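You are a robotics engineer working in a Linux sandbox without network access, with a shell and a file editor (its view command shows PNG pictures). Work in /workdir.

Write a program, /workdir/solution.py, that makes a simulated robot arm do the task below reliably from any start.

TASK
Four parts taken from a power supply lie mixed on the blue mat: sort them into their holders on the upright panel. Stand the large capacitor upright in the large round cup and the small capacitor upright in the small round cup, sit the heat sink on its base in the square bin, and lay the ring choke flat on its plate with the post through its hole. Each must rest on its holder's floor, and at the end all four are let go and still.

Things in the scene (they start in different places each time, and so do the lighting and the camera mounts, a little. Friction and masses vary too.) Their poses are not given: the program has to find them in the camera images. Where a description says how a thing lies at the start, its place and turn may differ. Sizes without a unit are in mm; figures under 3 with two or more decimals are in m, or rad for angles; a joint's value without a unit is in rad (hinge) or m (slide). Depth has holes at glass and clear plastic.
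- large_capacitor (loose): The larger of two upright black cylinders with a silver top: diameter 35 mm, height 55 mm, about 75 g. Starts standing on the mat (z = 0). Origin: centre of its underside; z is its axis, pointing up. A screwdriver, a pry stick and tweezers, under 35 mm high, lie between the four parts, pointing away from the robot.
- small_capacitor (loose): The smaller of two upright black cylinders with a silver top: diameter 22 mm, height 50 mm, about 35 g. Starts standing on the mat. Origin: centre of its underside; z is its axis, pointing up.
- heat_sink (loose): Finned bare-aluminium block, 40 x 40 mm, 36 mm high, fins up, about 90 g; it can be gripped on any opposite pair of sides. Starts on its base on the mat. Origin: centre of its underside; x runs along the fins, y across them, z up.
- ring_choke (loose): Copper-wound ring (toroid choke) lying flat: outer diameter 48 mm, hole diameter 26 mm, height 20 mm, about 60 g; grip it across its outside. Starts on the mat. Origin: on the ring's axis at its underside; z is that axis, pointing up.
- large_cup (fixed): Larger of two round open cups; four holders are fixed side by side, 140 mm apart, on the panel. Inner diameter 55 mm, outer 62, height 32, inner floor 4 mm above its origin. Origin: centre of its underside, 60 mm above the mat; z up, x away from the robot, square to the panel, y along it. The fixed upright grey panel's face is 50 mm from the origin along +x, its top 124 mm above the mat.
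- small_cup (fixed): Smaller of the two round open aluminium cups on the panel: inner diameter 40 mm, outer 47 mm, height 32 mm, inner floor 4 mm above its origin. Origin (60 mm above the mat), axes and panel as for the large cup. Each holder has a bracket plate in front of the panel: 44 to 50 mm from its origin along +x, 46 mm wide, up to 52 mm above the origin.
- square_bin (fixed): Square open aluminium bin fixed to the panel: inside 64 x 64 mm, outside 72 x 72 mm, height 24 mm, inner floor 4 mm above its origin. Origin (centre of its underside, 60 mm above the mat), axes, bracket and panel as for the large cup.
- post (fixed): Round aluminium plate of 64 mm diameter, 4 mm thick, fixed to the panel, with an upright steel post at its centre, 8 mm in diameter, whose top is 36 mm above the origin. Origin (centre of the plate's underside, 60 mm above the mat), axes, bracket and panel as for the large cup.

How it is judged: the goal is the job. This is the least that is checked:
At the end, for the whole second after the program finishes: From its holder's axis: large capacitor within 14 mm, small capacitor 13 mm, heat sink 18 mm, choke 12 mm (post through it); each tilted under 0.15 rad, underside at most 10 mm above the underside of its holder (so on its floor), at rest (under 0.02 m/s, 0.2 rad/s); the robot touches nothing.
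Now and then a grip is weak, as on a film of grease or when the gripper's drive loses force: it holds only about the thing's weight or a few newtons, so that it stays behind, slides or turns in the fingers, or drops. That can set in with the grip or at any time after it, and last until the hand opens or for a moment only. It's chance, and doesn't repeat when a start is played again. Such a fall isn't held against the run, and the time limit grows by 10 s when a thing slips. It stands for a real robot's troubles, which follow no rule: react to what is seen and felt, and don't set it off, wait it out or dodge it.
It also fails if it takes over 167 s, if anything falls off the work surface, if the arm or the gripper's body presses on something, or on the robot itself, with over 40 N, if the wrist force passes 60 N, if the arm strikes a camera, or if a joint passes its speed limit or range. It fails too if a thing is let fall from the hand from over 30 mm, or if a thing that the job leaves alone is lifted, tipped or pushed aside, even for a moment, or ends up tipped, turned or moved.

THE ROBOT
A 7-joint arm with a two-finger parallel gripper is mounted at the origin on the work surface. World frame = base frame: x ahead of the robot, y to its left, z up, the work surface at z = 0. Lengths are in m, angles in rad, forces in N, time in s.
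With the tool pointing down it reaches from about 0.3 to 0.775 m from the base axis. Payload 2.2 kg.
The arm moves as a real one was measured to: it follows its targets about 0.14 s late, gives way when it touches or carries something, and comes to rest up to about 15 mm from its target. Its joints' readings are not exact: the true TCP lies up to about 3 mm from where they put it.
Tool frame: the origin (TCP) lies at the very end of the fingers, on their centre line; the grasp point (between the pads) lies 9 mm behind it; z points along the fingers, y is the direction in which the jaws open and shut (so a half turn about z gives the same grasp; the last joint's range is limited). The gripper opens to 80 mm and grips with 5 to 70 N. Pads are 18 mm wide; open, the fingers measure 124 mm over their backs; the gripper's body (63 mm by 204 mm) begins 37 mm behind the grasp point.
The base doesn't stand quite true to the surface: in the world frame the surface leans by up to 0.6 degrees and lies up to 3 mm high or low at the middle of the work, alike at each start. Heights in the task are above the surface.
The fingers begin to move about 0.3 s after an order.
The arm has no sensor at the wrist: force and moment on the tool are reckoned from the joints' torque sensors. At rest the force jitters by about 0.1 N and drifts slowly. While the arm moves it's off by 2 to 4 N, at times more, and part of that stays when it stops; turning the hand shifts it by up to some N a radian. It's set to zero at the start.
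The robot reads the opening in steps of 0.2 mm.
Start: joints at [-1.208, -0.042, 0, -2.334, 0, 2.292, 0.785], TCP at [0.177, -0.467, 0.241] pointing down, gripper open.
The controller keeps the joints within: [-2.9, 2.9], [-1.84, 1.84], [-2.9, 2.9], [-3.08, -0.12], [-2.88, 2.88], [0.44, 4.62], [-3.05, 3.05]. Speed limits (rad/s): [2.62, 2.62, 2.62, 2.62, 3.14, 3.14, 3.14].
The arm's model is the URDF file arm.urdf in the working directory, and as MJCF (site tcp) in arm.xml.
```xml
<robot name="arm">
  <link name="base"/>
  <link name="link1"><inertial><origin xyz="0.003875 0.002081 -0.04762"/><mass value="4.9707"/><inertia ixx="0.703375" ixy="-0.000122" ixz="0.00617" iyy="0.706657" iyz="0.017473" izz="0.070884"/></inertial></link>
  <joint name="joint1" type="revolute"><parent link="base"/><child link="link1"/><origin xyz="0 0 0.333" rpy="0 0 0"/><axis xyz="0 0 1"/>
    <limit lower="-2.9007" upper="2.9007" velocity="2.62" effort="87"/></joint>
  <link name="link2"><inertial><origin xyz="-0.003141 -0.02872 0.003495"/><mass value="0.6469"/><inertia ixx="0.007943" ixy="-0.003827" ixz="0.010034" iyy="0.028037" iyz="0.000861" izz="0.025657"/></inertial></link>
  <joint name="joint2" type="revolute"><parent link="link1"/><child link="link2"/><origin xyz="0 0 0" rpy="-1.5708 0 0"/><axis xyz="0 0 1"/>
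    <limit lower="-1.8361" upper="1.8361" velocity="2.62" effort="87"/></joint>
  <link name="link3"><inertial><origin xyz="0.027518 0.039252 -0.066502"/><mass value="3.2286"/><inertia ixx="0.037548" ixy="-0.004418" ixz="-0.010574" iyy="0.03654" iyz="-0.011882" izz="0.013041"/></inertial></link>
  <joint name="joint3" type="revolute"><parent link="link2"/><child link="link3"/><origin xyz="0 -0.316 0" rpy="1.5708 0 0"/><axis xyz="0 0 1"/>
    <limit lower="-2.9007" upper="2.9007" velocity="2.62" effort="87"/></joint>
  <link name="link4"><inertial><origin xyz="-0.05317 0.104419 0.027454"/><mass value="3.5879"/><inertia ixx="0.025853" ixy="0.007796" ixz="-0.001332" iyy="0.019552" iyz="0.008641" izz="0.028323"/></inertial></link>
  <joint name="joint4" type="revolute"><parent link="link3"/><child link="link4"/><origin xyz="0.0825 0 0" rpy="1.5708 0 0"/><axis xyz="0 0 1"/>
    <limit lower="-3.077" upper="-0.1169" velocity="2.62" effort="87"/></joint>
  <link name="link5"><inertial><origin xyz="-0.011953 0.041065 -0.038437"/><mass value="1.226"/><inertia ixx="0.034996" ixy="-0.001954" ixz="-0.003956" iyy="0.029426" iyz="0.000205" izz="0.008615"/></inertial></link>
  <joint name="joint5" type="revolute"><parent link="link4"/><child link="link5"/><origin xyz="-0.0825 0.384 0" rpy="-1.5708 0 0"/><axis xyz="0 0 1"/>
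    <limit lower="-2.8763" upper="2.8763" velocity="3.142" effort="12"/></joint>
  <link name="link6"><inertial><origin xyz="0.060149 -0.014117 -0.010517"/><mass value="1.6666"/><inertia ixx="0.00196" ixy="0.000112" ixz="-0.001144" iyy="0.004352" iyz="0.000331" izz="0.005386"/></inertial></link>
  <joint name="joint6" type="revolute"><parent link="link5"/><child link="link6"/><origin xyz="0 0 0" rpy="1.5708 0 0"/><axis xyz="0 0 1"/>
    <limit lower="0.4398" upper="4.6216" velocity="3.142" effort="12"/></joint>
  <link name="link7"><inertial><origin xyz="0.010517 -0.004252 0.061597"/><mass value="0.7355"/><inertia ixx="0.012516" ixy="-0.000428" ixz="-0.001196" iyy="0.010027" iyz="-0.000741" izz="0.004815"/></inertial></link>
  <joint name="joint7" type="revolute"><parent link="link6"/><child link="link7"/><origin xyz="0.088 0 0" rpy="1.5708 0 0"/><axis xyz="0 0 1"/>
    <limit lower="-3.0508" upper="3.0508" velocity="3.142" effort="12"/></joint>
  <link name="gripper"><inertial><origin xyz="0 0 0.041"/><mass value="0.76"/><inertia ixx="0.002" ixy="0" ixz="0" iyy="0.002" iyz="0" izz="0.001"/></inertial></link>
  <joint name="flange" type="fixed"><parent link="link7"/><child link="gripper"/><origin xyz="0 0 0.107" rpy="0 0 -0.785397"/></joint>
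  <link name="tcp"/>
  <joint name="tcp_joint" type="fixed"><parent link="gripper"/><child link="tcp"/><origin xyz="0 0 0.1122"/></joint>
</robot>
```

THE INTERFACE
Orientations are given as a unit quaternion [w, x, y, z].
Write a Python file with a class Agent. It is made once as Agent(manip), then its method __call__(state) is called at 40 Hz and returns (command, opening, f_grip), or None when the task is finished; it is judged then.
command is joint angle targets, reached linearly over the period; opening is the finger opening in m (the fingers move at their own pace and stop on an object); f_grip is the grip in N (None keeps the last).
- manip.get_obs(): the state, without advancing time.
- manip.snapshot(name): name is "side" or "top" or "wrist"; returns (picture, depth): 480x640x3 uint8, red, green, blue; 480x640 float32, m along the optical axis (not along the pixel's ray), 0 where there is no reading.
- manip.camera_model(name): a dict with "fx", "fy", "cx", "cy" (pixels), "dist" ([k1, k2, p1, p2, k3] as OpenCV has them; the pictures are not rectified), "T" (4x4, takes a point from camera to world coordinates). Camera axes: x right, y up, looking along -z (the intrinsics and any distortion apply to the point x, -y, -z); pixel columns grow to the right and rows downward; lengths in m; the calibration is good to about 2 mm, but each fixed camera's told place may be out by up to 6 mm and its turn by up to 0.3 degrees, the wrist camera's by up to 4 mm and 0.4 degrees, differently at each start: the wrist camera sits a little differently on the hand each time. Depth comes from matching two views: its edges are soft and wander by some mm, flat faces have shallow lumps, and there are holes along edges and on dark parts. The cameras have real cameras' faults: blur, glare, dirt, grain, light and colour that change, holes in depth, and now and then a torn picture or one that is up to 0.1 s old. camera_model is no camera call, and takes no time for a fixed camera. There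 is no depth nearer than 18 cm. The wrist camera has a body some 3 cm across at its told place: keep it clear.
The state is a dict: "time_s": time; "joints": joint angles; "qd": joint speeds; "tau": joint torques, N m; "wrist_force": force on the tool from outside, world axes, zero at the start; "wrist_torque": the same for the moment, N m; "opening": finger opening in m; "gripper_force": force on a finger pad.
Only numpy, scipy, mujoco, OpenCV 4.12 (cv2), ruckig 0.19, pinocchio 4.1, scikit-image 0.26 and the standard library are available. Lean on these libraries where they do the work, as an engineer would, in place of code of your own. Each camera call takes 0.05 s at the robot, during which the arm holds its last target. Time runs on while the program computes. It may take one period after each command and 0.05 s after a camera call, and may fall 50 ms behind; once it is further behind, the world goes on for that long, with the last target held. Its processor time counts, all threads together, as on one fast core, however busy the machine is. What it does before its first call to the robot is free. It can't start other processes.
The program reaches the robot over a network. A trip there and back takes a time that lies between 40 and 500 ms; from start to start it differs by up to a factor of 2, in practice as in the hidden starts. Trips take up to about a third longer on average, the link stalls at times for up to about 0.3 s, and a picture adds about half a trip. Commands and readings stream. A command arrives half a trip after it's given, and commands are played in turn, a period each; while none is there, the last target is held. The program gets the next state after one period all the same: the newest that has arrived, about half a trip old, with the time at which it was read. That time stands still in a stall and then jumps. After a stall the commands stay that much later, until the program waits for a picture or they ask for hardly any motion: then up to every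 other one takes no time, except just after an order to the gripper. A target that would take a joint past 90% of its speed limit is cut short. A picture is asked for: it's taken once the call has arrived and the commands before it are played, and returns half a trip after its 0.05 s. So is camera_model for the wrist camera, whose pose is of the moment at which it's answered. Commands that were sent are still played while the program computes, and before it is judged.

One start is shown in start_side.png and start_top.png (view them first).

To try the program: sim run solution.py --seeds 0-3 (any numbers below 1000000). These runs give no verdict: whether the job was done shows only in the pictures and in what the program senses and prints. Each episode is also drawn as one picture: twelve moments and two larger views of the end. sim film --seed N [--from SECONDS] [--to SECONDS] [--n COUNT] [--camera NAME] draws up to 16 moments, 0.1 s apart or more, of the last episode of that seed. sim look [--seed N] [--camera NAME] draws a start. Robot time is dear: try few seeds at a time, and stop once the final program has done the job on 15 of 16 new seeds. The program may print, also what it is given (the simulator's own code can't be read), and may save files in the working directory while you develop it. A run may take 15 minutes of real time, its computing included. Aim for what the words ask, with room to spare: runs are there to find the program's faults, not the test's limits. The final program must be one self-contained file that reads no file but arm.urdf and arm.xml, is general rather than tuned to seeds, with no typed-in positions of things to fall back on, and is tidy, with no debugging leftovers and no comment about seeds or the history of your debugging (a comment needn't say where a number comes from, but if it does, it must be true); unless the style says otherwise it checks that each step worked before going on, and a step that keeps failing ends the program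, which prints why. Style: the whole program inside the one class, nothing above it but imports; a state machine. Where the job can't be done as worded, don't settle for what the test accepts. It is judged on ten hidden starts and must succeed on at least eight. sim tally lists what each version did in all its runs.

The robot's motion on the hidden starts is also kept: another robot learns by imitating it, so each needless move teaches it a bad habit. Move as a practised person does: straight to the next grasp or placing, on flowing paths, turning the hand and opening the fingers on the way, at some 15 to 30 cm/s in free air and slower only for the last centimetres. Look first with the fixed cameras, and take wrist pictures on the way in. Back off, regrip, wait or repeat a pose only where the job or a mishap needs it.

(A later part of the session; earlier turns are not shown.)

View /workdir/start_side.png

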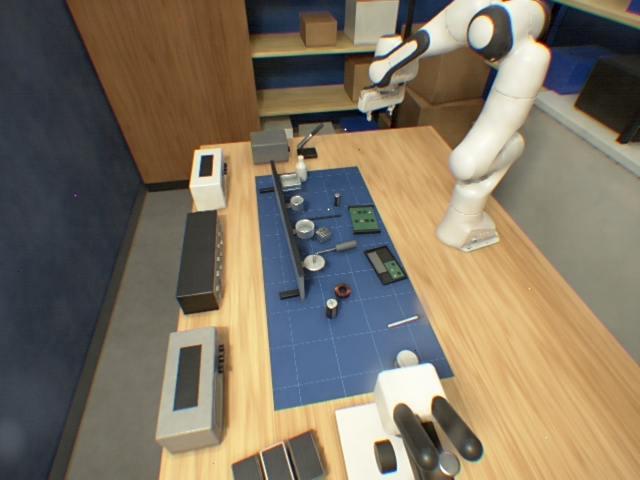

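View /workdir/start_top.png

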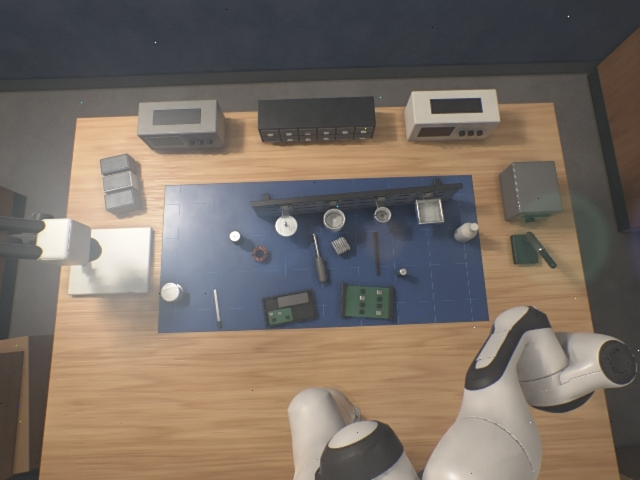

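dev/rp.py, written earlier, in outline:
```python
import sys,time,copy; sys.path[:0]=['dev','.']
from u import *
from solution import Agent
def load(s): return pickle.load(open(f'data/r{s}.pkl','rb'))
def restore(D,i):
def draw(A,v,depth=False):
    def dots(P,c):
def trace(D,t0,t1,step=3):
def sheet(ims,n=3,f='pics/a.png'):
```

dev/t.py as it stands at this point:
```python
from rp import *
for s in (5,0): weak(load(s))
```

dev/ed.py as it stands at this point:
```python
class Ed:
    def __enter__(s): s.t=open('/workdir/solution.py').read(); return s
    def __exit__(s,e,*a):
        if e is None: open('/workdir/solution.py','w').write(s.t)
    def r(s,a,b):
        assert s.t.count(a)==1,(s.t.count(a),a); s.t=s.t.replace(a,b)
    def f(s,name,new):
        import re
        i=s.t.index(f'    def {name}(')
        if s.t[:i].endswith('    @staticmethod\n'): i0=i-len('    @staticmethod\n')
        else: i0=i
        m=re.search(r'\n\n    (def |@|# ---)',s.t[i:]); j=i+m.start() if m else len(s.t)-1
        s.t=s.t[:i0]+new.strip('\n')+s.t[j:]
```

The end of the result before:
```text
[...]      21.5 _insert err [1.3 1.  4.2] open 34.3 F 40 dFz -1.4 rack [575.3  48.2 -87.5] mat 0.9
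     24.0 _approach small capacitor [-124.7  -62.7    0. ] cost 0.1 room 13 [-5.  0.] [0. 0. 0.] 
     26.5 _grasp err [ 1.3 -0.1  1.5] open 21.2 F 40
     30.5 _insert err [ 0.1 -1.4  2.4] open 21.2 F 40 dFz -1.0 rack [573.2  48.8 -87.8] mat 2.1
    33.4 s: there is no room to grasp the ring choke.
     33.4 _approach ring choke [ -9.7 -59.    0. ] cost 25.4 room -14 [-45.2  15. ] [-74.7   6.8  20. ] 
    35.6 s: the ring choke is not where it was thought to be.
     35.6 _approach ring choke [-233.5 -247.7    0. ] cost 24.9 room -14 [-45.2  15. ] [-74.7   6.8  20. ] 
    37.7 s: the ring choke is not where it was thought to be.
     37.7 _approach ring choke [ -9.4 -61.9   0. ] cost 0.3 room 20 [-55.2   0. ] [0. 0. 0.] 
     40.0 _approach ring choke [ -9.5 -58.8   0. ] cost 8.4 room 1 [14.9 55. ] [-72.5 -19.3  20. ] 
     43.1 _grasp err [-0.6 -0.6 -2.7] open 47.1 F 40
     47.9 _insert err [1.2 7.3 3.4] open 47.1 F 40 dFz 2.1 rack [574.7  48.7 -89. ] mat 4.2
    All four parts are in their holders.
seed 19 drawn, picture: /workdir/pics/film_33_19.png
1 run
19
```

```bash
cd /workdir; cat > dev/t.py <<'E'
from rp import *
np.set_printoptions(precision=2)
for s in (1,13,16,19):
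    D=load(s);Q=np.array([l[2] for l in D['log']]);C=np.array([l[1] for l in D['log']]);t=np.array([l[0]['time_s'] for l in D['log']])
    v=abs(np.diff(Q,axis=0)*40);print(s,v.max(0),t[v.argmax(0)],abs(np.diff(C,axis=0)*40).max(0),np.abs([l[0]['qd'] for l in D['log']]).max(0))
    if s==16:
        for l in D['log'][::4]:
            if 11.3<l[0]['time_s']<18: print('%.2f'%l[0]['time_s'],l[2],l[0]['joints'],l[0]['wrist_force'])
ims=[]
for s,ii in ((1,(2,3,4,5,6)),(13,(6,7)),(19,(6,7,9,10,11))):
  D=load(s)
  for i in ii:
    A,v=restore(D,i);A._fit_rack(v)
    if D['views'][i]['cur']=='_approach': print(s,i,A._fit_part(v,A.name,A.found[A.name]),A.last_fit)
    ims.append(draw(A,v))
sheet(ims)
E
python dev/t.py
```

View /workdir/pics/a.png

```text
1 [1.33 0.89 0.98 0.82 4.78 0.88 4.73] [20.76 22.84 20.73 11.61 13.38 16.27 13.38] [1.91 1.89 1.35 1.77 5.39 1.64 5.56] [1.36 0.95 0.92 0.83 2.66 0.96 2.85]
13 [85.13 36.95 87.95 32.29 51.82 38.81 44.59] [35.75 35.83 35.75 35.77 35.77 35.77 35.85] [138.35 107.6  132.82 103.05  78.08 150.92 101.33] [2.11 1.25 2.14 1.08 2.87 1.8  2.88]
16 [ 6.46  1.38  6.53  4.39 20.59  1.77 18.46] [21.29 21.32 21.29 21.32 21.32 21.44 21.32] [11.12  3.63 10.5  10.02 34.03  3.9  33.4 ] [1.77 0.91 1.94 1.16 2.91 2.15 2.77]
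11.32 [-0.26  0.6   0.   -1.9   0.    2.5   0.55] [-0.26  0.6  -0.   -1.9  -0.    2.5   0.55] [3.42 2.66 0.93]
11.43 [-0.26  0.6   0.   -1.9   0.    2.5   0.55] [-0.26  0.6  -0.   -1.9   0.    2.5   0.55] [3.25 2.76 0.58]
11.53 [-0.26  0.59  0.   -1.9   0.    2.5   0.55] [-0.26  0.6  -0.   -1.9  -0.    2.5   0.55] [3.51 2.75 0.82]
11.62 [-0.26  0.57  0.   -1.9   0.    2.48  0.55] [-0.26  0.6  -0.   -1.9  -0.    2.5   0.55] [3.06 3.14 0.61]
11.72 [-0.26  0.54  0.   -1.91  0.    2.45  0.55] [-0.26  0.59 -0.   -1.9   0.    2.5   0.55] [ 3.37  2.67 -1.15]
11.82 [-0.26  0.5   0.   -1.92  0.    2.43  0.55] [-0.26  0.58 -0.   -1.9  -0.    2.48  0.55] [ 3.37  1.4  -1.09]
11.93 [-0.25  0.44  0.   -1.96  0.01  2.43  0.55] [-0.26  0.55 -0.   -1.9  -0.    2.46  0.55] [ 3.42  3.14 -0.96]
12.03 [-0.24  0.37  0.   -2.03  0.02  2.47  0.56] [-0.26  0.5   0.   -1.91  0.    2.44  0.55] [2.86 2.49 0.37]
12.12 [-0.22  0.29  0.01 -2.13  0.04  2.54  0.57] [-0.26  0.44  0.01 -1.96  0.01  2.44  0.55] [ 4.49  2.09 -0.41]
12.22 [-0.2   0.21  0.01 -2.25  0.06  2.64  0.58] [-0.25  0.38  0.01 -2.02  0.02  2.47  0.55] [3.57 0.78 1.67]
12.32 [-0.16  0.13  0.01 -2.36  0.08  2.76  0.59] [-0.23  0.3   0.01 -2.12  0.04  2.54  0.56] [3.43 2.07 0.53]
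12.42 [-0.12  0.07  0.01 -2.47  0.1   2.87  0.61] [-0.19  0.22  0.01 -2.24  0.05  2.64  0.58] [4.09 2.07 0.54]
12.53 [-0.08  0.02  0.   -2.56  0.1   2.97  0.64] [-0.15  0.13  0.01 -2.37  0.08  2.77  0.6 ] [3.19 2.92 1.6 ]
12.59 [-0.05 -0.01 -0.   -2.62  0.08  3.04  0.68] [-0.13  0.09  0.01 -2.43  0.09  2.83  0.61] [3.19 2.52 1.87]
12.71 [-0.03 -0.04 -0.   -2.66  0.05  3.09  0.73] [-0.09  0.03  0.01 -2.54  0.11  2.95  0.63] [3.49 3.1  1.58]
12.82 [-0.03 -0.05 -0.   -2.68  0.02  3.11  0.77] [-0.06 -0.01  0.01 -2.61  0.11  3.02  0.64] [3.24 2.92 1.89]
12.93 [-0.03 -0.05 -0.   -2.68  0.01  3.12  0.78] [-0.06 -0.03  0.01 -2.64  0.1   3.06  0.66] [3.85 3.17 3.  ]
13.03 [-0.03 -0.05 -0.   -2.68  0.01  3.12  0.78] [-0.05 -0.04  0.01 -2.66  0.06  3.1   0.71] [2.62 1.26 0.86]
13.54 [-0.03 -0.05 -0.   -2.68  0.01  3.12  0.78] [-0.03 -0.04 -0.   -2.67  0.01  3.1   0.78] [5.75 1.59 3.64]
13.65 [-0.03 -0.05  0.   -2.68 -0.    3.13  0.79] [-0.03 -0.04 -0.   -2.67  0.01  3.1   0.78] [5.78 1.61 3.7 ]
13.75 [-0.05 -0.03  0.01 -2.68 -0.08  3.15  0.87] [-0.03 -0.04 -0.   -2.67  0.01  3.11  0.78] [6.04 1.36 3.16]
13.84 [-0.11  0.01 -0.01 -2.64 -0.52  3.2   1.26] [-0.03 -0.04 -0.   -2.68 -0.01  3.12  0.8 ] [4.06 1.47 2.33]
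13.94 [-0.12  0.1  -0.09 -2.47 -1.39  3.21  2.09] [-0.05 -0.04 -0.   -2.68 -0.09  3.14  0.87] [4.65 1.32 3.62]
14.06 [-0.3   0.19  0.12 -2.33 -1.96  3.15  2.7 ] [-0.1  -0.02 -0.   -2.67 -0.34  3.18  1.1 ] [3.33 0.58 2.64]
14.15 [-0.35  0.26  0.21 -2.27 -2.21  3.06  2.99] [-0.13  0.01 -0.01 -2.64 -0.59  3.2   1.33] [3.03 1.38 2.79]
14.25 [-0.36  0.32  0.25 -2.24 -2.34  2.99  3.14] [-0.15  0.05 -0.01 -2.58 -0.87  3.2   1.6 ] [4.06 0.5  2.92]
14.35 [-0.36  0.39  0.27 -2.22 -2.42  2.93  3.22] [-0.18  0.09  0.01 -2.52 -1.15  3.19  1.88] [3.93 2.04 3.43]
14.45 [-0.37  0.45  0.28 -2.19 -2.47  2.9   3.26] [-0.22  0.13  0.06 -2.46 -1.43  3.15  2.14] [4.58 1.92 1.97]
14.53 [-0.38  0.51  0.29 -2.17 -2.49  2.87  3.27] [-0.24  0.18  0.1  -2.41 -1.66  3.1   2.35] [3.61 4.12 3.17]
14.64 [-0.38  0.55  0.29 -2.14 -2.5   2.85  3.28] [-0.27  0.25  0.15 -2.36 -1.97  3.04  2.61] [2.01 3.38 2.48]
14.75 [-0.38  0.57  0.3  -2.12 -2.51  2.85  3.27] [-0.3   0.33  0.19 -2.29 -2.27  2.96  2.84] [1.89 2.98 2.38]
14.85 [-0.37  0.58  0.29 -2.11 -2.5   2.85  3.27] [-0.32  0.42  0.23 -2.22 -2.46  2.92  2.98] [3.3  1.4  3.95]
14.95 [-0.37  0.59  0.29 -2.1  -2.5   2.85  3.26] [-0.35  0.49  0.25 -2.16 -2.51  2.9   3.  ] [3.31 3.79 2.34]
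15.05 [-0.37  0.59  0.29 -2.1  -2.5   2.85  3.26] [-0.36  0.54  0.27 -2.12 -2.52  2.89  3.  ] [4.39 2.17 1.64]
15.13 [-0.37  0.59  0.29 -2.1  -2.5   2.85  3.26] [-0.37  0.55  0.27 -2.1  -2.51  2.89  3.01] [-0.99  1.79  4.19]
15.24 [-0.37  0.59  0.29 -2.1  -2.5   2.85  3.26] [-0.38  0.55  0.28 -2.1  -2.51  2.89  3.02] [-3.62  1.94  4.51]
15.35 [-0.37  0.59  0.29 -2.1  -2.5   2.85  3.26] [-0.38  0.56  0.28 -2.1  -2.51  2.88  3.03] [-4.91  0.99  6.63]
15.44 [-0.37  0.59  0.29 -2.1  -2.5   2.85  3.26] [-0.38  0.56  0.28 -2.1  -2.5   2.88  3.03] [-6.56 -0.19  7.83]
15.56 [-0.37  0.59  0.29 -2.1  -2.5   2.85  3.26] [-0.38  0.56  0.28 -2.1  -2.5   2.87  3.03] [-8.84 -1.74 10.6 ]
15.65 [-0.37  0.59  0.29 -2.1  -2.5   2.85  3.26] [-0.38  0.56  0.28 -2.1  -2.5   2.86  3.03] [-2.48 -2.6   9.46]
15.75 [-0.37  0.59  0.29 -2.1  -2.5   2.85  3.26] [-0.38  0.56  0.28 -2.1  -2.5   2.85  3.03] [-5.67 -3.12  7.05]
15.85 [-0.37  0.59  0.29 -2.1  -2.5   2.85  3.26] [-0.38  0.56  0.28 -2.1  -2.5   2.85  3.03] [-6.67 -2.37  9.38]
15.95 [-0.37  0.59  0.29 -2.1  -2.5   2.85  3.26] [-0.38  0.56  0.28 -2.1  -2.5   2.85  3.03] [-6.68 -2.56  9.65]
16.05 [-0.37  0.58  0.29 -2.11 -2.5   2.85  3.26] [-0.38  0.56  0.28 -2.1  -2.5   2.85  3.03] [-6.57 -2.43  9.48]
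16.15 [-0.38  0.56  0.3  -2.13 -2.5   2.85  3.27] [-0.38  0.56  0.28 -2.1  -2.5   2.85  3.03] [-3.79 -3.4   9.29]
16.24 [-0.38  0.54  0.3  -2.15 -2.51  2.85  3.28] [-0.38  0.56  0.28 -2.11 -2.5   2.85  3.03] [-0.   -3.68  7.9 ]
16.34 [-0.38  0.51  0.29 -2.17 -2.51  2.86  3.29] [-0.38  0.56  0.28 -2.11 -2.51  2.85  3.03] [ 5.   -5.44  3.77]
16.45 [-0.37  0.48  0.29 -2.19 -2.49  2.88  3.28] [-0.38  0.56  0.29 -2.12 -2.52  2.85  3.02] [ 4.56 -1.33  1.01]
16.55 [-0.37  0.43  0.28 -2.21 -2.46  2.91  3.25] [-0.38  0.55  0.29 -2.13 -2.52  2.86  3.02] [ 4.14 -0.08 -0.45]
16.65 [-0.36  0.37  0.26 -2.23 -2.4   2.95  3.21] [-0.38  0.52  0.3  -2.15 -2.5   2.87  3.02] [ 5.05  1.39 -7.94]
16.75 [-0.34  0.31  0.23 -2.24 -2.33  2.99  3.14] [-0.37  0.49  0.3  -2.16 -2.46  2.9   3.02] [1.64 4.12 0.87]
16.84 [-0.32  0.26  0.19 -2.26 -2.24  3.04  3.05] [-0.36  0.44  0.29 -2.16 -2.41  2.93  3.02] [4.02 2.8  2.93]
16.95 [-0.32  0.22  0.18 -2.26 -2.17  3.08  2.96] [-0.34  0.38  0.25 -2.18 -2.33  2.99  3.02] [4.39 2.4  0.55]
17.05 [-0.37  0.22  0.21 -2.24 -2.14  3.13  2.87] [-0.32  0.31  0.22 -2.21 -2.24  3.04  3.02] [2.79 2.82 1.89]
17.15 [-0.46  0.23  0.28 -2.22 -2.14  3.16  2.81] [-0.32  0.25  0.19 -2.22 -2.17  3.09  2.97] [3.4  2.48 2.19]
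17.25 [-0.54  0.25  0.35 -2.2  -2.14  3.18  2.75] [-0.35  0.22  0.2  -2.22 -2.14  3.14  2.91] [3.16 2.37 4.47]
17.35 [-0.59  0.26  0.39 -2.19 -2.14  3.19  2.73] [-0.42  0.21  0.25 -2.22 -2.14  3.16  2.85] [2.5  2.   3.53]
17.45 [-0.59  0.26  0.39 -2.19 -2.14  3.19  2.72] [-0.51  0.21  0.32 -2.22 -2.14  3.17  2.79] [4.59 1.14 2.92]
17.55 [-0.59  0.26  0.39 -2.19 -2.14  3.19  2.72] [-0.57  0.21  0.37 -2.22 -2.14  3.17  2.76] [3.8  1.48 3.64]
17.89 [-0.59  0.26  0.39 -2.19 -2.14  3.19  2.72] [-0.58  0.24  0.38 -2.21 -2.14  3.18  2.74] [3.95 1.52 1.83]
19 [35.91  2.72 33.91  9.   39.04  2.56 37.79] [49.45 49.35 49.45 49.35 49.35 49.45 49.35] [83.04  8.45 70.75 20.36 66.78  7.82 70.05] [2.06 0.95 1.72 1.   2.85 1.99 3.19]
1 2 True (np.int64(405), np.float64(0.908641975308642), np.float64(0.007407407407407408))
1 4 True (np.int64(308), np.float64(0.8051948051948052), np.float64(0.006493506493506494))
13 6 True (np.int64(371), np.float64(0.738544474393531), np.float64(0.018867924528301886))
13 7 True (np.int64(298), np.float64(0.9228187919463087), np.float64(0.030201342281879196))
19 6 True (np.int64(165), np.float64(0.7757575757575758), np.float64(0.08484848484848485))
19 7 False (np.int64(25), np.float64(0.15), np.float64(0.64))
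19 9 True (np.int64(117), np.float64(0.7264957264957265), np.float64(0.15384615384615385))
```

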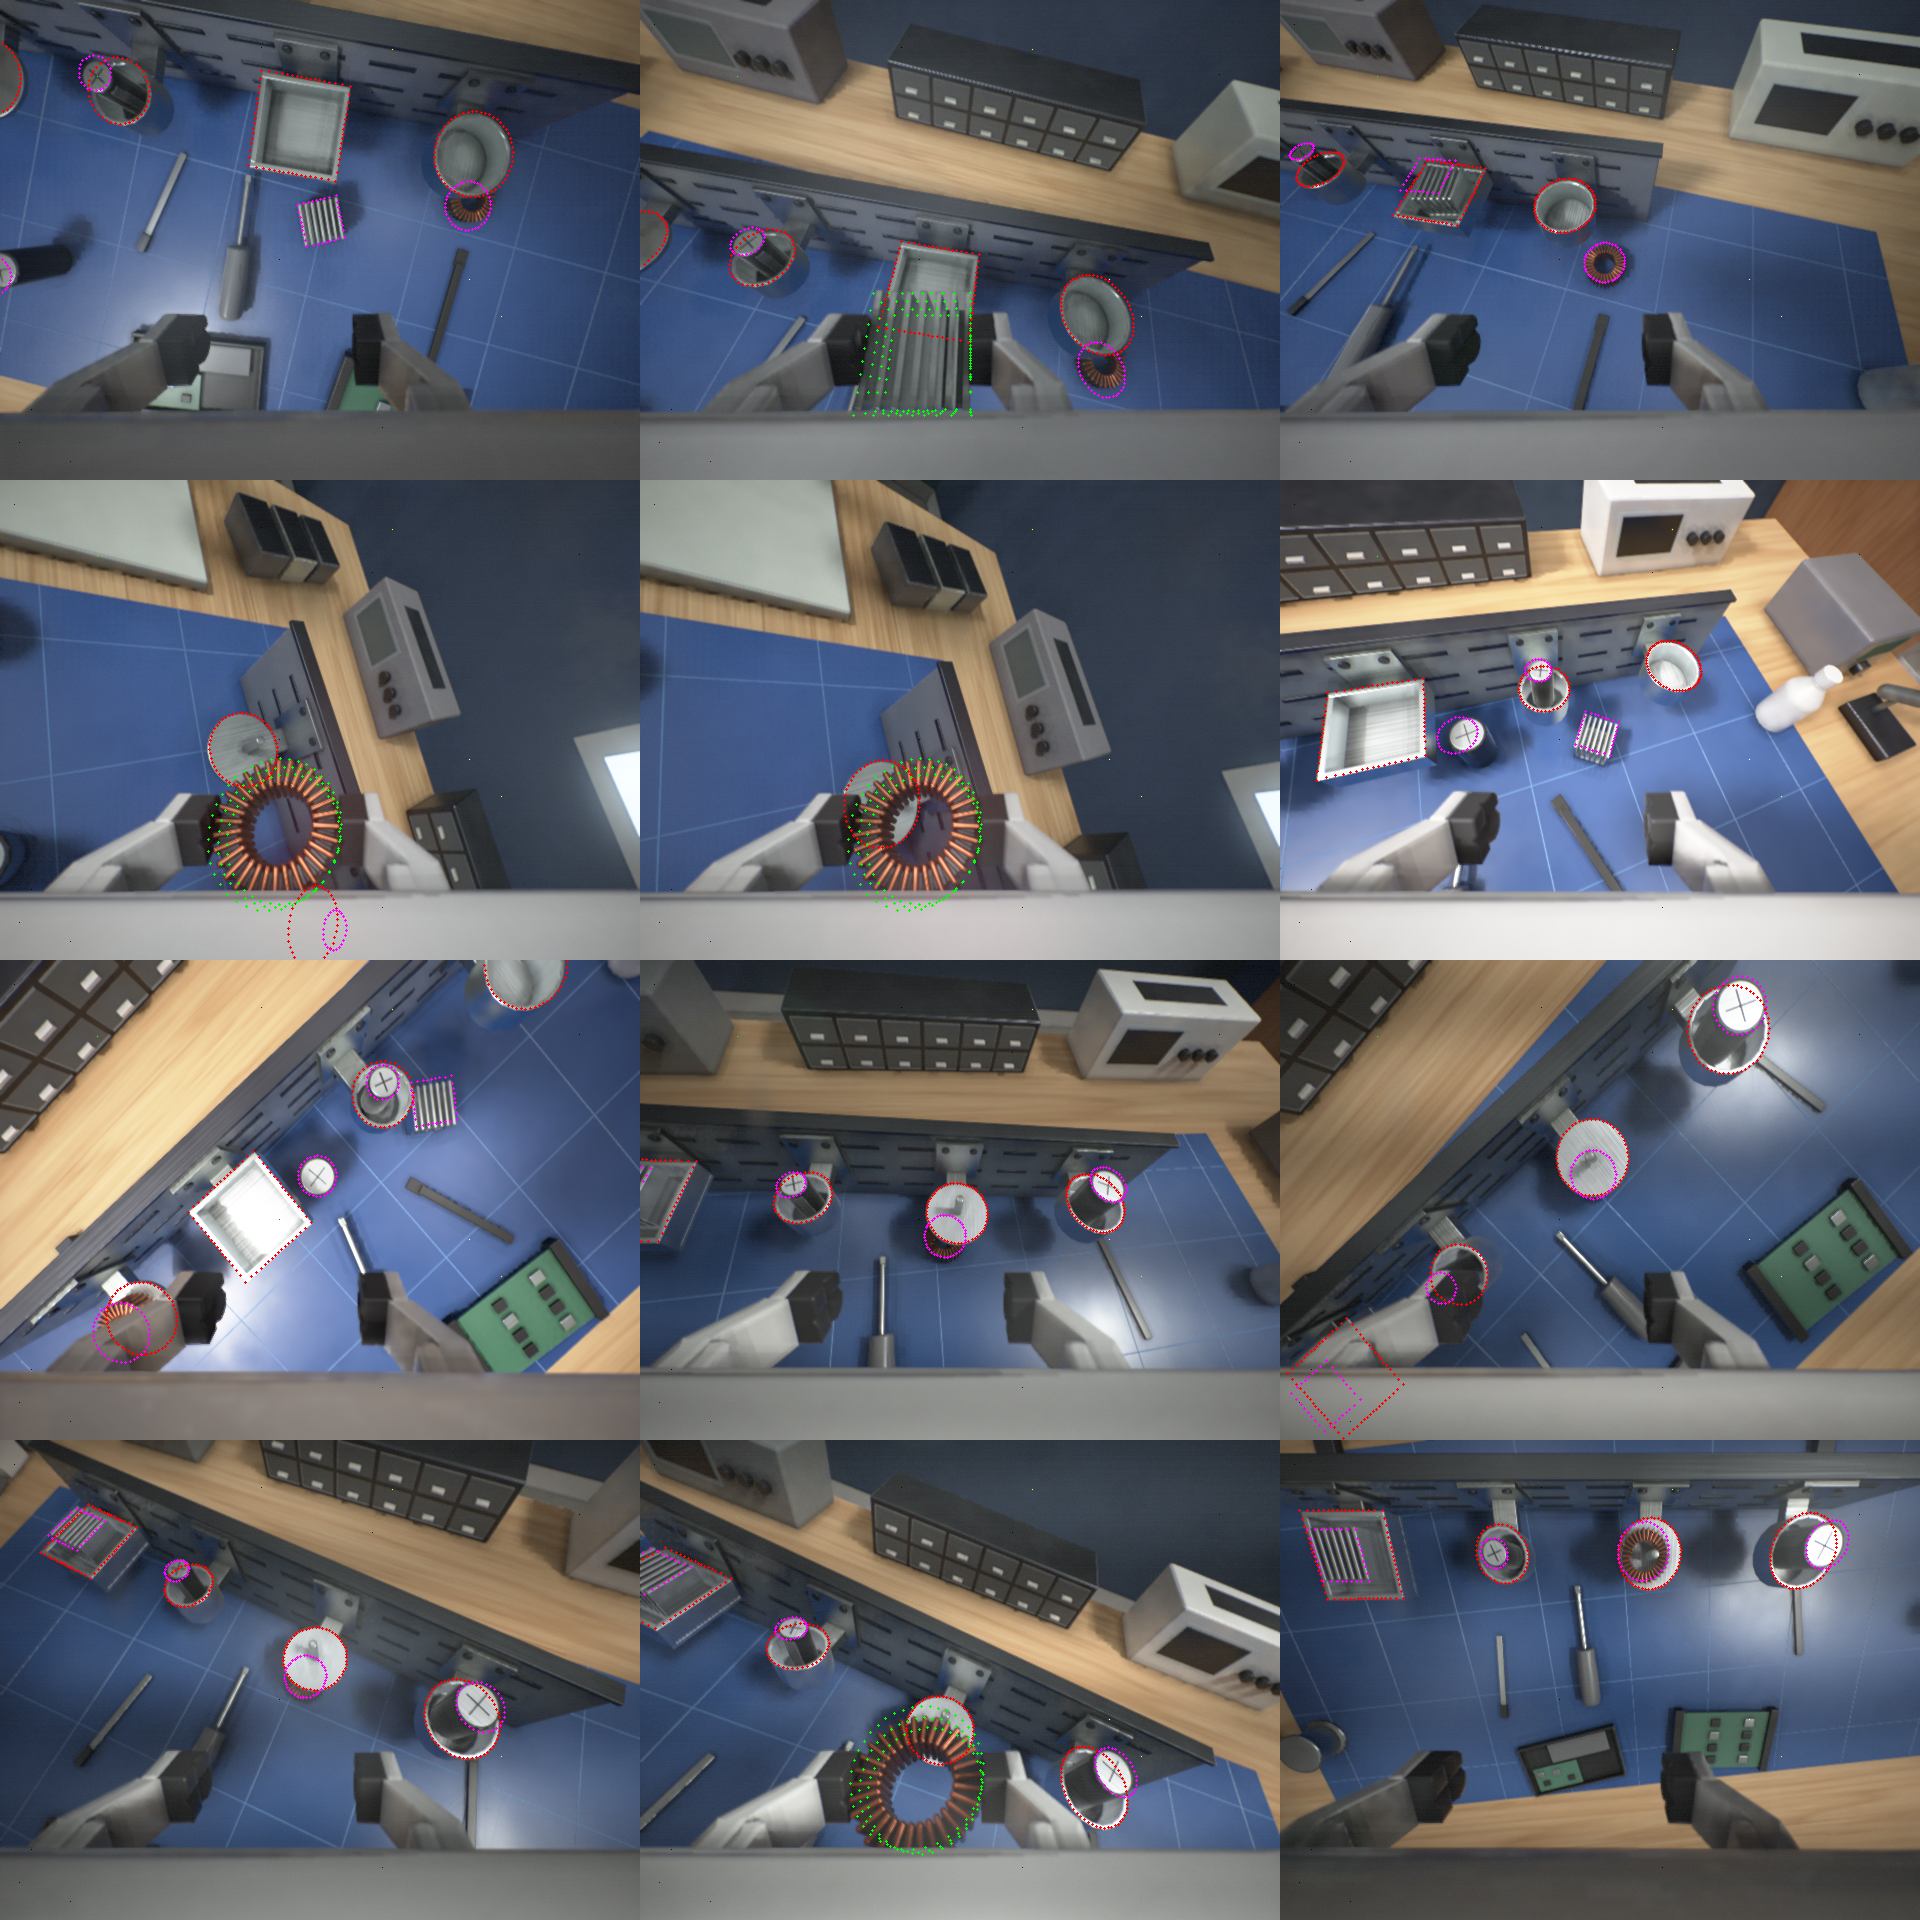

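```bash
cd /workdir; cat > dev/e.py <<'E'
from ed import Ed
with Ed() as e:
    e.f('_solve','''
    def _solve(self, goal, q, rounds=2):
        """Inverse kinematics from a nearby q, keeping the elbow up and the forearm unrolled.

        A sideways lean of the hand is singular in places, so high above the mat it may give.
        """
        slack = 0.008 + 0.35 * np.clip((goal[2, 3] - 0.05) / 0.15, 0, 1) ** 2
        weight = np.repeat([0.0005, slack], 3) ** -2.0
        posture = np.array([0, 0, 1.0, 0, 1.0, 0, 0])
        for _ in range(rounds):
            T, J = self._jacobian(q)
            error = np.r_[goal[:3, 3] - T[:3, 3], cv2.Rodrigues(goal[:3, :3] @ T[:3, :3].T)[0][:, 0]]
            q = q + np.linalg.solve(J.T * weight @ J + np.diag(2 * posture + 0.01),
                                    J.T @ (weight * error) - posture * q)
        return q
''')
E
python dev/e.py; cat > dev/t.py <<'E'
from rp import *
A=Agent(None)
for r in (.5,.56,.64):
  print('r',r)
  for tilt in (-40,15,28,40,50):
    o=[]
    for yaw in (10,20,30,45,60,90):
        g=np.array([r,0,.035,np.radians(yaw),np.radians(tilt)]);v=A._view_pose(g,.21);q=np.array([0,0,0,-2.3,0,2.3,.785])
        for T in A._hand_frames(np.linspace([.5,0,.21,0,0],v,20)): q=A._solve(T,q)
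        Q=[]
        for T in A._hand_frames(np.linspace(v,g,60)): q=A._solve(T,q);Q.append(q)
        Q=np.array(Q);e=np.linalg.norm(A._hand(q)-T)
        o.append('%d: q3 %.1f/%.1f q5 %.1f/%.1f v%.1f e%.0f z%.0f'%(yaw,q[2],abs(Q[:,2]).max(),q[4],abs(Q[:,4]).max(),abs(np.diff(Q,axis=0)).max()*40,e*1e3,A.data.body('link5').xpos[2]*1e3))
    print(tilt,*o,sep=' | ')
E
python dev/t.py
cat > dev/id4.py <<'E'
from rp import *
import mujoco
np.set_printoptions(precision=3)
A=Agent(None);rows=[]
for s,t1 in ((0,99),(5,99),(13,30),(19,30),(16,11),(1,11)):
    L=[l for l in load(s)['log'] if l[0]['time_s']<t1];R=np.array([l[2] for l in L]);C=np.array([l[1] for l in L])
    for i in range(30,len(L)-2):
        st=L[i][0];q,v=st['joints'],st['qd']
        if not .03<abs(v).max()<.5 or (L[i][3] in('_insert','_release') and A._hand(q)[2,3]<.12): continue
        ks=np.arange(i-22,i-2,.25);f=lambda X,k:np.array([np.interp(k,np.arange(i-24,i),X[i-24:i,j]) for j in range(7)]).T
        k=ks[((f(R,ks)-q)**2).sum(1).argmin()];a=(f(R,k+1)-2*f(R,k)+f(R,k-1))*1600
        J=A._jacobian(q)[1];mujoco.mj_forward(A.model,A.data);m=np.zeros(7);mujoco.mj_mulM(A.model,A.data,m,a)
        r=(A.K_JOINT+J.T@A.K_TOOL@J)@(f(C,k)-q)-(A.D_JOINT+J.T@A.D_TOOL@J)@v-m-J[2]*.6*(st['gripper_force']>5)
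        rows.append((r,v,A.data.qfrc_bias.copy()))
r,v,G=map(np.array,zip(*rows))
for j in range(7):
    k=abs(v[:,j])>.008;B=np.c_[np.ones(k.sum()),np.sign(v[k,j]),v[k,j],G[k,j]-G[k,j].mean()];c=np.linalg.lstsq(B,r[k,j],rcond=1e-4)[0];print(j,k.sum(),c,G[k,j].mean(),(B@c-r[k,j]).std())
E
python dev/id4.py
```

```text
r 0.5
-40 | 10: q3 -0.0/0.0 q5 -0.1/0.1 v0.5 e0 z252 | 20: q3 -0.1/0.1 q5 -0.1/0.1 v0.5 e0 z251 | 30: q3 -0.1/0.1 q5 -0.2/0.2 v0.4 e0 z250 | 45: q3 -0.2/0.2 q5 -0.3/0.3 v0.4 e0 z247 | 60: q3 -0.3/0.3 q5 -0.4/0.4 v0.3 e0 z244 | 90: q3 -0.6/0.6 q5 -0.6/0.7 v0.9 e0 z235
15 | 10: q3 0.1/0.2 q5 -0.0/0.2 v0.5 e0 z216 | 20: q3 0.2/0.3 q5 -0.0/0.3 v0.8 e0 z217 | 30: q3 0.3/0.4 q5 0.0/0.4 v1.1 e0 z220 | 45: q3 0.4/0.5 q5 0.1/0.5 v1.1 e0 z225 | 60: q3 0.5/0.5 q5 0.2/0.5 v0.8 e0 z232 | 90: q3 0.4/0.4 q5 0.3/0.4 v0.4 e0 z246
28 | 10: q3 0.1/0.3 q5 -0.1/0.3 v1.3 e0 z180 | 20: q3 0.3/0.6 q5 -0.2/0.5 v5.8 e0 z182 | 30: q3 -0.1/0.3 q5 1.9/1.9 v1.8 e1 z249 | 45: q3 0.7/1.0 q5 -0.1/1.3 v25.2 e0 z198 | 60: q3 0.8/0.9 q5 -0.0/1.0 v9.8 e0 z213 | 90: q3 0.5/0.5 q5 0.5/0.6 v0.7 e0 z244
40 | 10: q3 0.1/0.1 q5 -0.2/0.3 v0.6 e0 z140 | 20: q3 0.2/0.3 q5 -0.4/0.6 v1.4 e0 z142 | 30: q3 0.5/0.6 q5 -0.5/0.9 v4.9 e0 z147 | 45: q3 0.2/0.2 q5 1.9/1.9 v1.3 e0 z246 | 60: q3 1.0/1.0 q5 0.0/1.4 v23.9 e0 z196 | 90: q3 0.6/0.6 q5 0.6/0.8 v0.9 e0 z235
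50 | 10: q3 0.1/0.1 q5 -0.2/0.3 v0.6 e0 z103 | 20: q3 0.1/0.2 q5 -0.5/0.6 v0.6 e0 z104 | 30: q3 0.3/0.3 q5 -0.7/0.9 v0.8 e0 z106 | 45: q3 0.2/0.2 q5 1.9/1.9 v1.2 e0 z234 | 60: q3 0.6/0.6 q5 1.4/1.5 v1.8 e0 z231 | 90: q3 0.7/0.7 q5 0.6/0.8 v0.9 e0 z221
r 0.56
-40 | 10: q3 -0.0/0.0 q5 -0.1/0.1 v3.7 e0 z252 | 20: q3 -0.1/0.1 q5 -0.1/0.1 v1.4 e0 z251 | 30: q3 -0.1/0.1 q5 -0.2/0.2 v0.8 e0 z249 | 45: q3 -0.2/0.2 q5 -0.3/0.3 v0.5 e0 z246 | 60: q3 -0.3/0.3 q5 -0.4/0.4 v0.4 e0 z241 | 90: q3 -0.6/0.6 q5 -0.5/0.6 v0.4 e0 z231
15 | 10: q3 0.1/0.1 q5 0.0/0.1 v0.4 e0 z216 | 20: q3 0.2/0.2 q5 0.0/0.2 v0.4 e0 z218 | 30: q3 0.3/0.3 q5 0.1/0.3 v0.4 e0 z220 | 45: q3 0.3/0.3 q5 0.1/0.3 v0.4 e0 z226 | 60: q3 0.4/0.4 q5 0.2/0.4 v0.4 e0 z232 | 90: q3 0.3/0.3 q5 0.2/0.3 v0.3 e0 z245
28 | 10: q3 0.2/0.3 q5 -0.1/0.1 v1.2 e0 z180 | 20: q3 0.4/0.7 q5 -0.1/0.3 v3.6 e0 z182 | 30: q3 0.5/0.9 q5 -0.1/0.8 v10.5 e0 z188 | 45: q3 0.7/0.9 q5 -0.0/0.9 v8.1 e0 z200 | 60: q3 0.7/0.8 q5 0.1/0.8 v2.6 e0 z215 | 90: q3 0.5/0.5 q5 0.4/0.5 v0.4 e0 z241
40 | 10: q3 0.1/0.2 q5 -0.2/0.3 v0.6 e0 z140 | 20: q3 0.3/0.4 q5 -0.3/0.6 v1.7 e0 z142 | 30: q3 -0.1/0.2 q5 2.1/2.1 v4.3 e0 z243 | 45: q3 0.5/0.5 q5 1.6/1.6 v1.0 e0 z243 | 60: q3 0.9/1.0 q5 0.0/1.1 v12.0 e0 z194 | 90: q3 0.6/0.6 q5 0.5/0.6 v0.4 e0 z231
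50 | 10: q3 0.1/0.1 q5 -0.2/0.3 v0.6 e0 z103 | 20: q3 0.2/0.2 q5 -0.5/0.6 v0.6 e0 z104 | 30: q3 0.6/0.6 q5 -0.6/0.9 v1.3 e0 z113 | 45: q3 0.4/0.4 q5 1.8/1.8 v1.0 e0 z232 | 60: q3 1.0/1.1 q5 -0.0/1.3 v17.3 e0 z175 | 90: q3 0.6/0.6 q5 0.6/0.7 v0.5 e0 z216
r 0.64
-40 | 10: q3 -15.8/24.9 q5 -13.8/15.3 v3443.0 e2514 z-331 | 20: q3 -0.1/0.1 q5 -0.1/0.3 v150.9 e0 z250 | 30: q3 -0.1/0.2 q5 -0.2/0.3 v107.0 e0 z248 | 45: q3 -0.2/0.2 q5 -0.2/0.2 v48.6 e0 z243 | 60: q3 -0.3/0.3 q5 -0.3/0.3 v0.7 e0 z238 | 90: q3 -0.5/0.5 q5 -0.4/0.5 v0.4 e0 z226
15 | 10: q3 0.1/0.1 q5 0.0/0.1 v0.3 e0 z216 | 20: q3 0.1/0.1 q5 0.1/0.1 v0.3 e0 z218 | 30: q3 0.2/0.2 q5 0.1/0.2 v0.3 e0 z220 | 45: q3 0.2/0.2 q5 0.1/0.2 v0.3 e0 z226 | 60: q3 0.3/0.3 q5 0.2/0.3 v0.3 e0 z232 | 90: q3 0.2/0.2 q5 0.2/0.2 v0.3 e0 z243
28 | 10: q3 0.2/0.3 q5 -0.0/0.1 v0.5 e0 z180 | 20: q3 0.3/0.5 q5 -0.0/0.2 v0.9 e0 z184 | 30: q3 0.5/0.6 q5 0.0/0.4 v1.1 e0 z190 | 45: q3 0.6/0.6 q5 0.1/0.5 v0.9 e0 z203 | 60: q3 0.6/0.6 q5 0.2/0.5 v0.4 e0 z217 | 90: q3 0.4/0.4 q5 0.3/0.4 v0.3 e0 z237
40 | 10: q3 0.2/0.2 q5 -0.2/0.2 v0.5 e0 z140 | 20: q3 0.4/0.6 q5 -0.2/0.4 v1.7 e0 z144 | 30: q3 0.6/1.0 q5 -0.2/0.8 v13.7 e0 z155 | 45: q3 0.8/1.0 q5 -0.0/1.0 v9.6 e0 z176 | 60: q3 0.8/0.9 q5 0.2/0.8 v2.1 e0 z197 | 90: q3 0.5/0.5 q5 0.4/0.5 v0.4 e0 z226
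50 | 10: q3 0.1/0.1 q5 -0.2/0.3 v0.5 e0 z103 | 20: q3 0.3/0.3 q5 -0.5/0.6 v0.5 e0 z105 | 30: q3 0.7/0.9 q5 -0.3/0.9 v6.7 e0 z123 | 45: q3 0.9/1.1 q5 -0.1/1.4 v23.6 e0 z155 | 60: q3 1.0/1.0 q5 0.1/1.0 v5.6 e0 z178 | 90: q3 0.6/0.6 q5 0.5/0.6 v0.4 e0 z210
0 1358 [ 0.     1.294 -3.824  0.   ] 0.0 1.048993084938863
1 2838 [-1.274  1.117 -0.529 -0.019] -36.010580357669845 0.6791803195716649
2 387 [-0.414  0.833  8.138 -0.231] 0.4445644067458809 1.2670569410793637
3 2309 [ 0.498  1.056 -0.829  0.026] 18.601993278293456 0.5915154464278936
4 268 [-0.006  1.425 -0.225  0.037] 0.340457914876393 0.2710094256395912
5 2641 [0.061 0.679 0.237 0.215] 2.373169542888348 0.2845180330572119
6 1281 [ 0.097  0.38  -0.255 -0.984] -0.001503731311829641 0.19057479831141103
```

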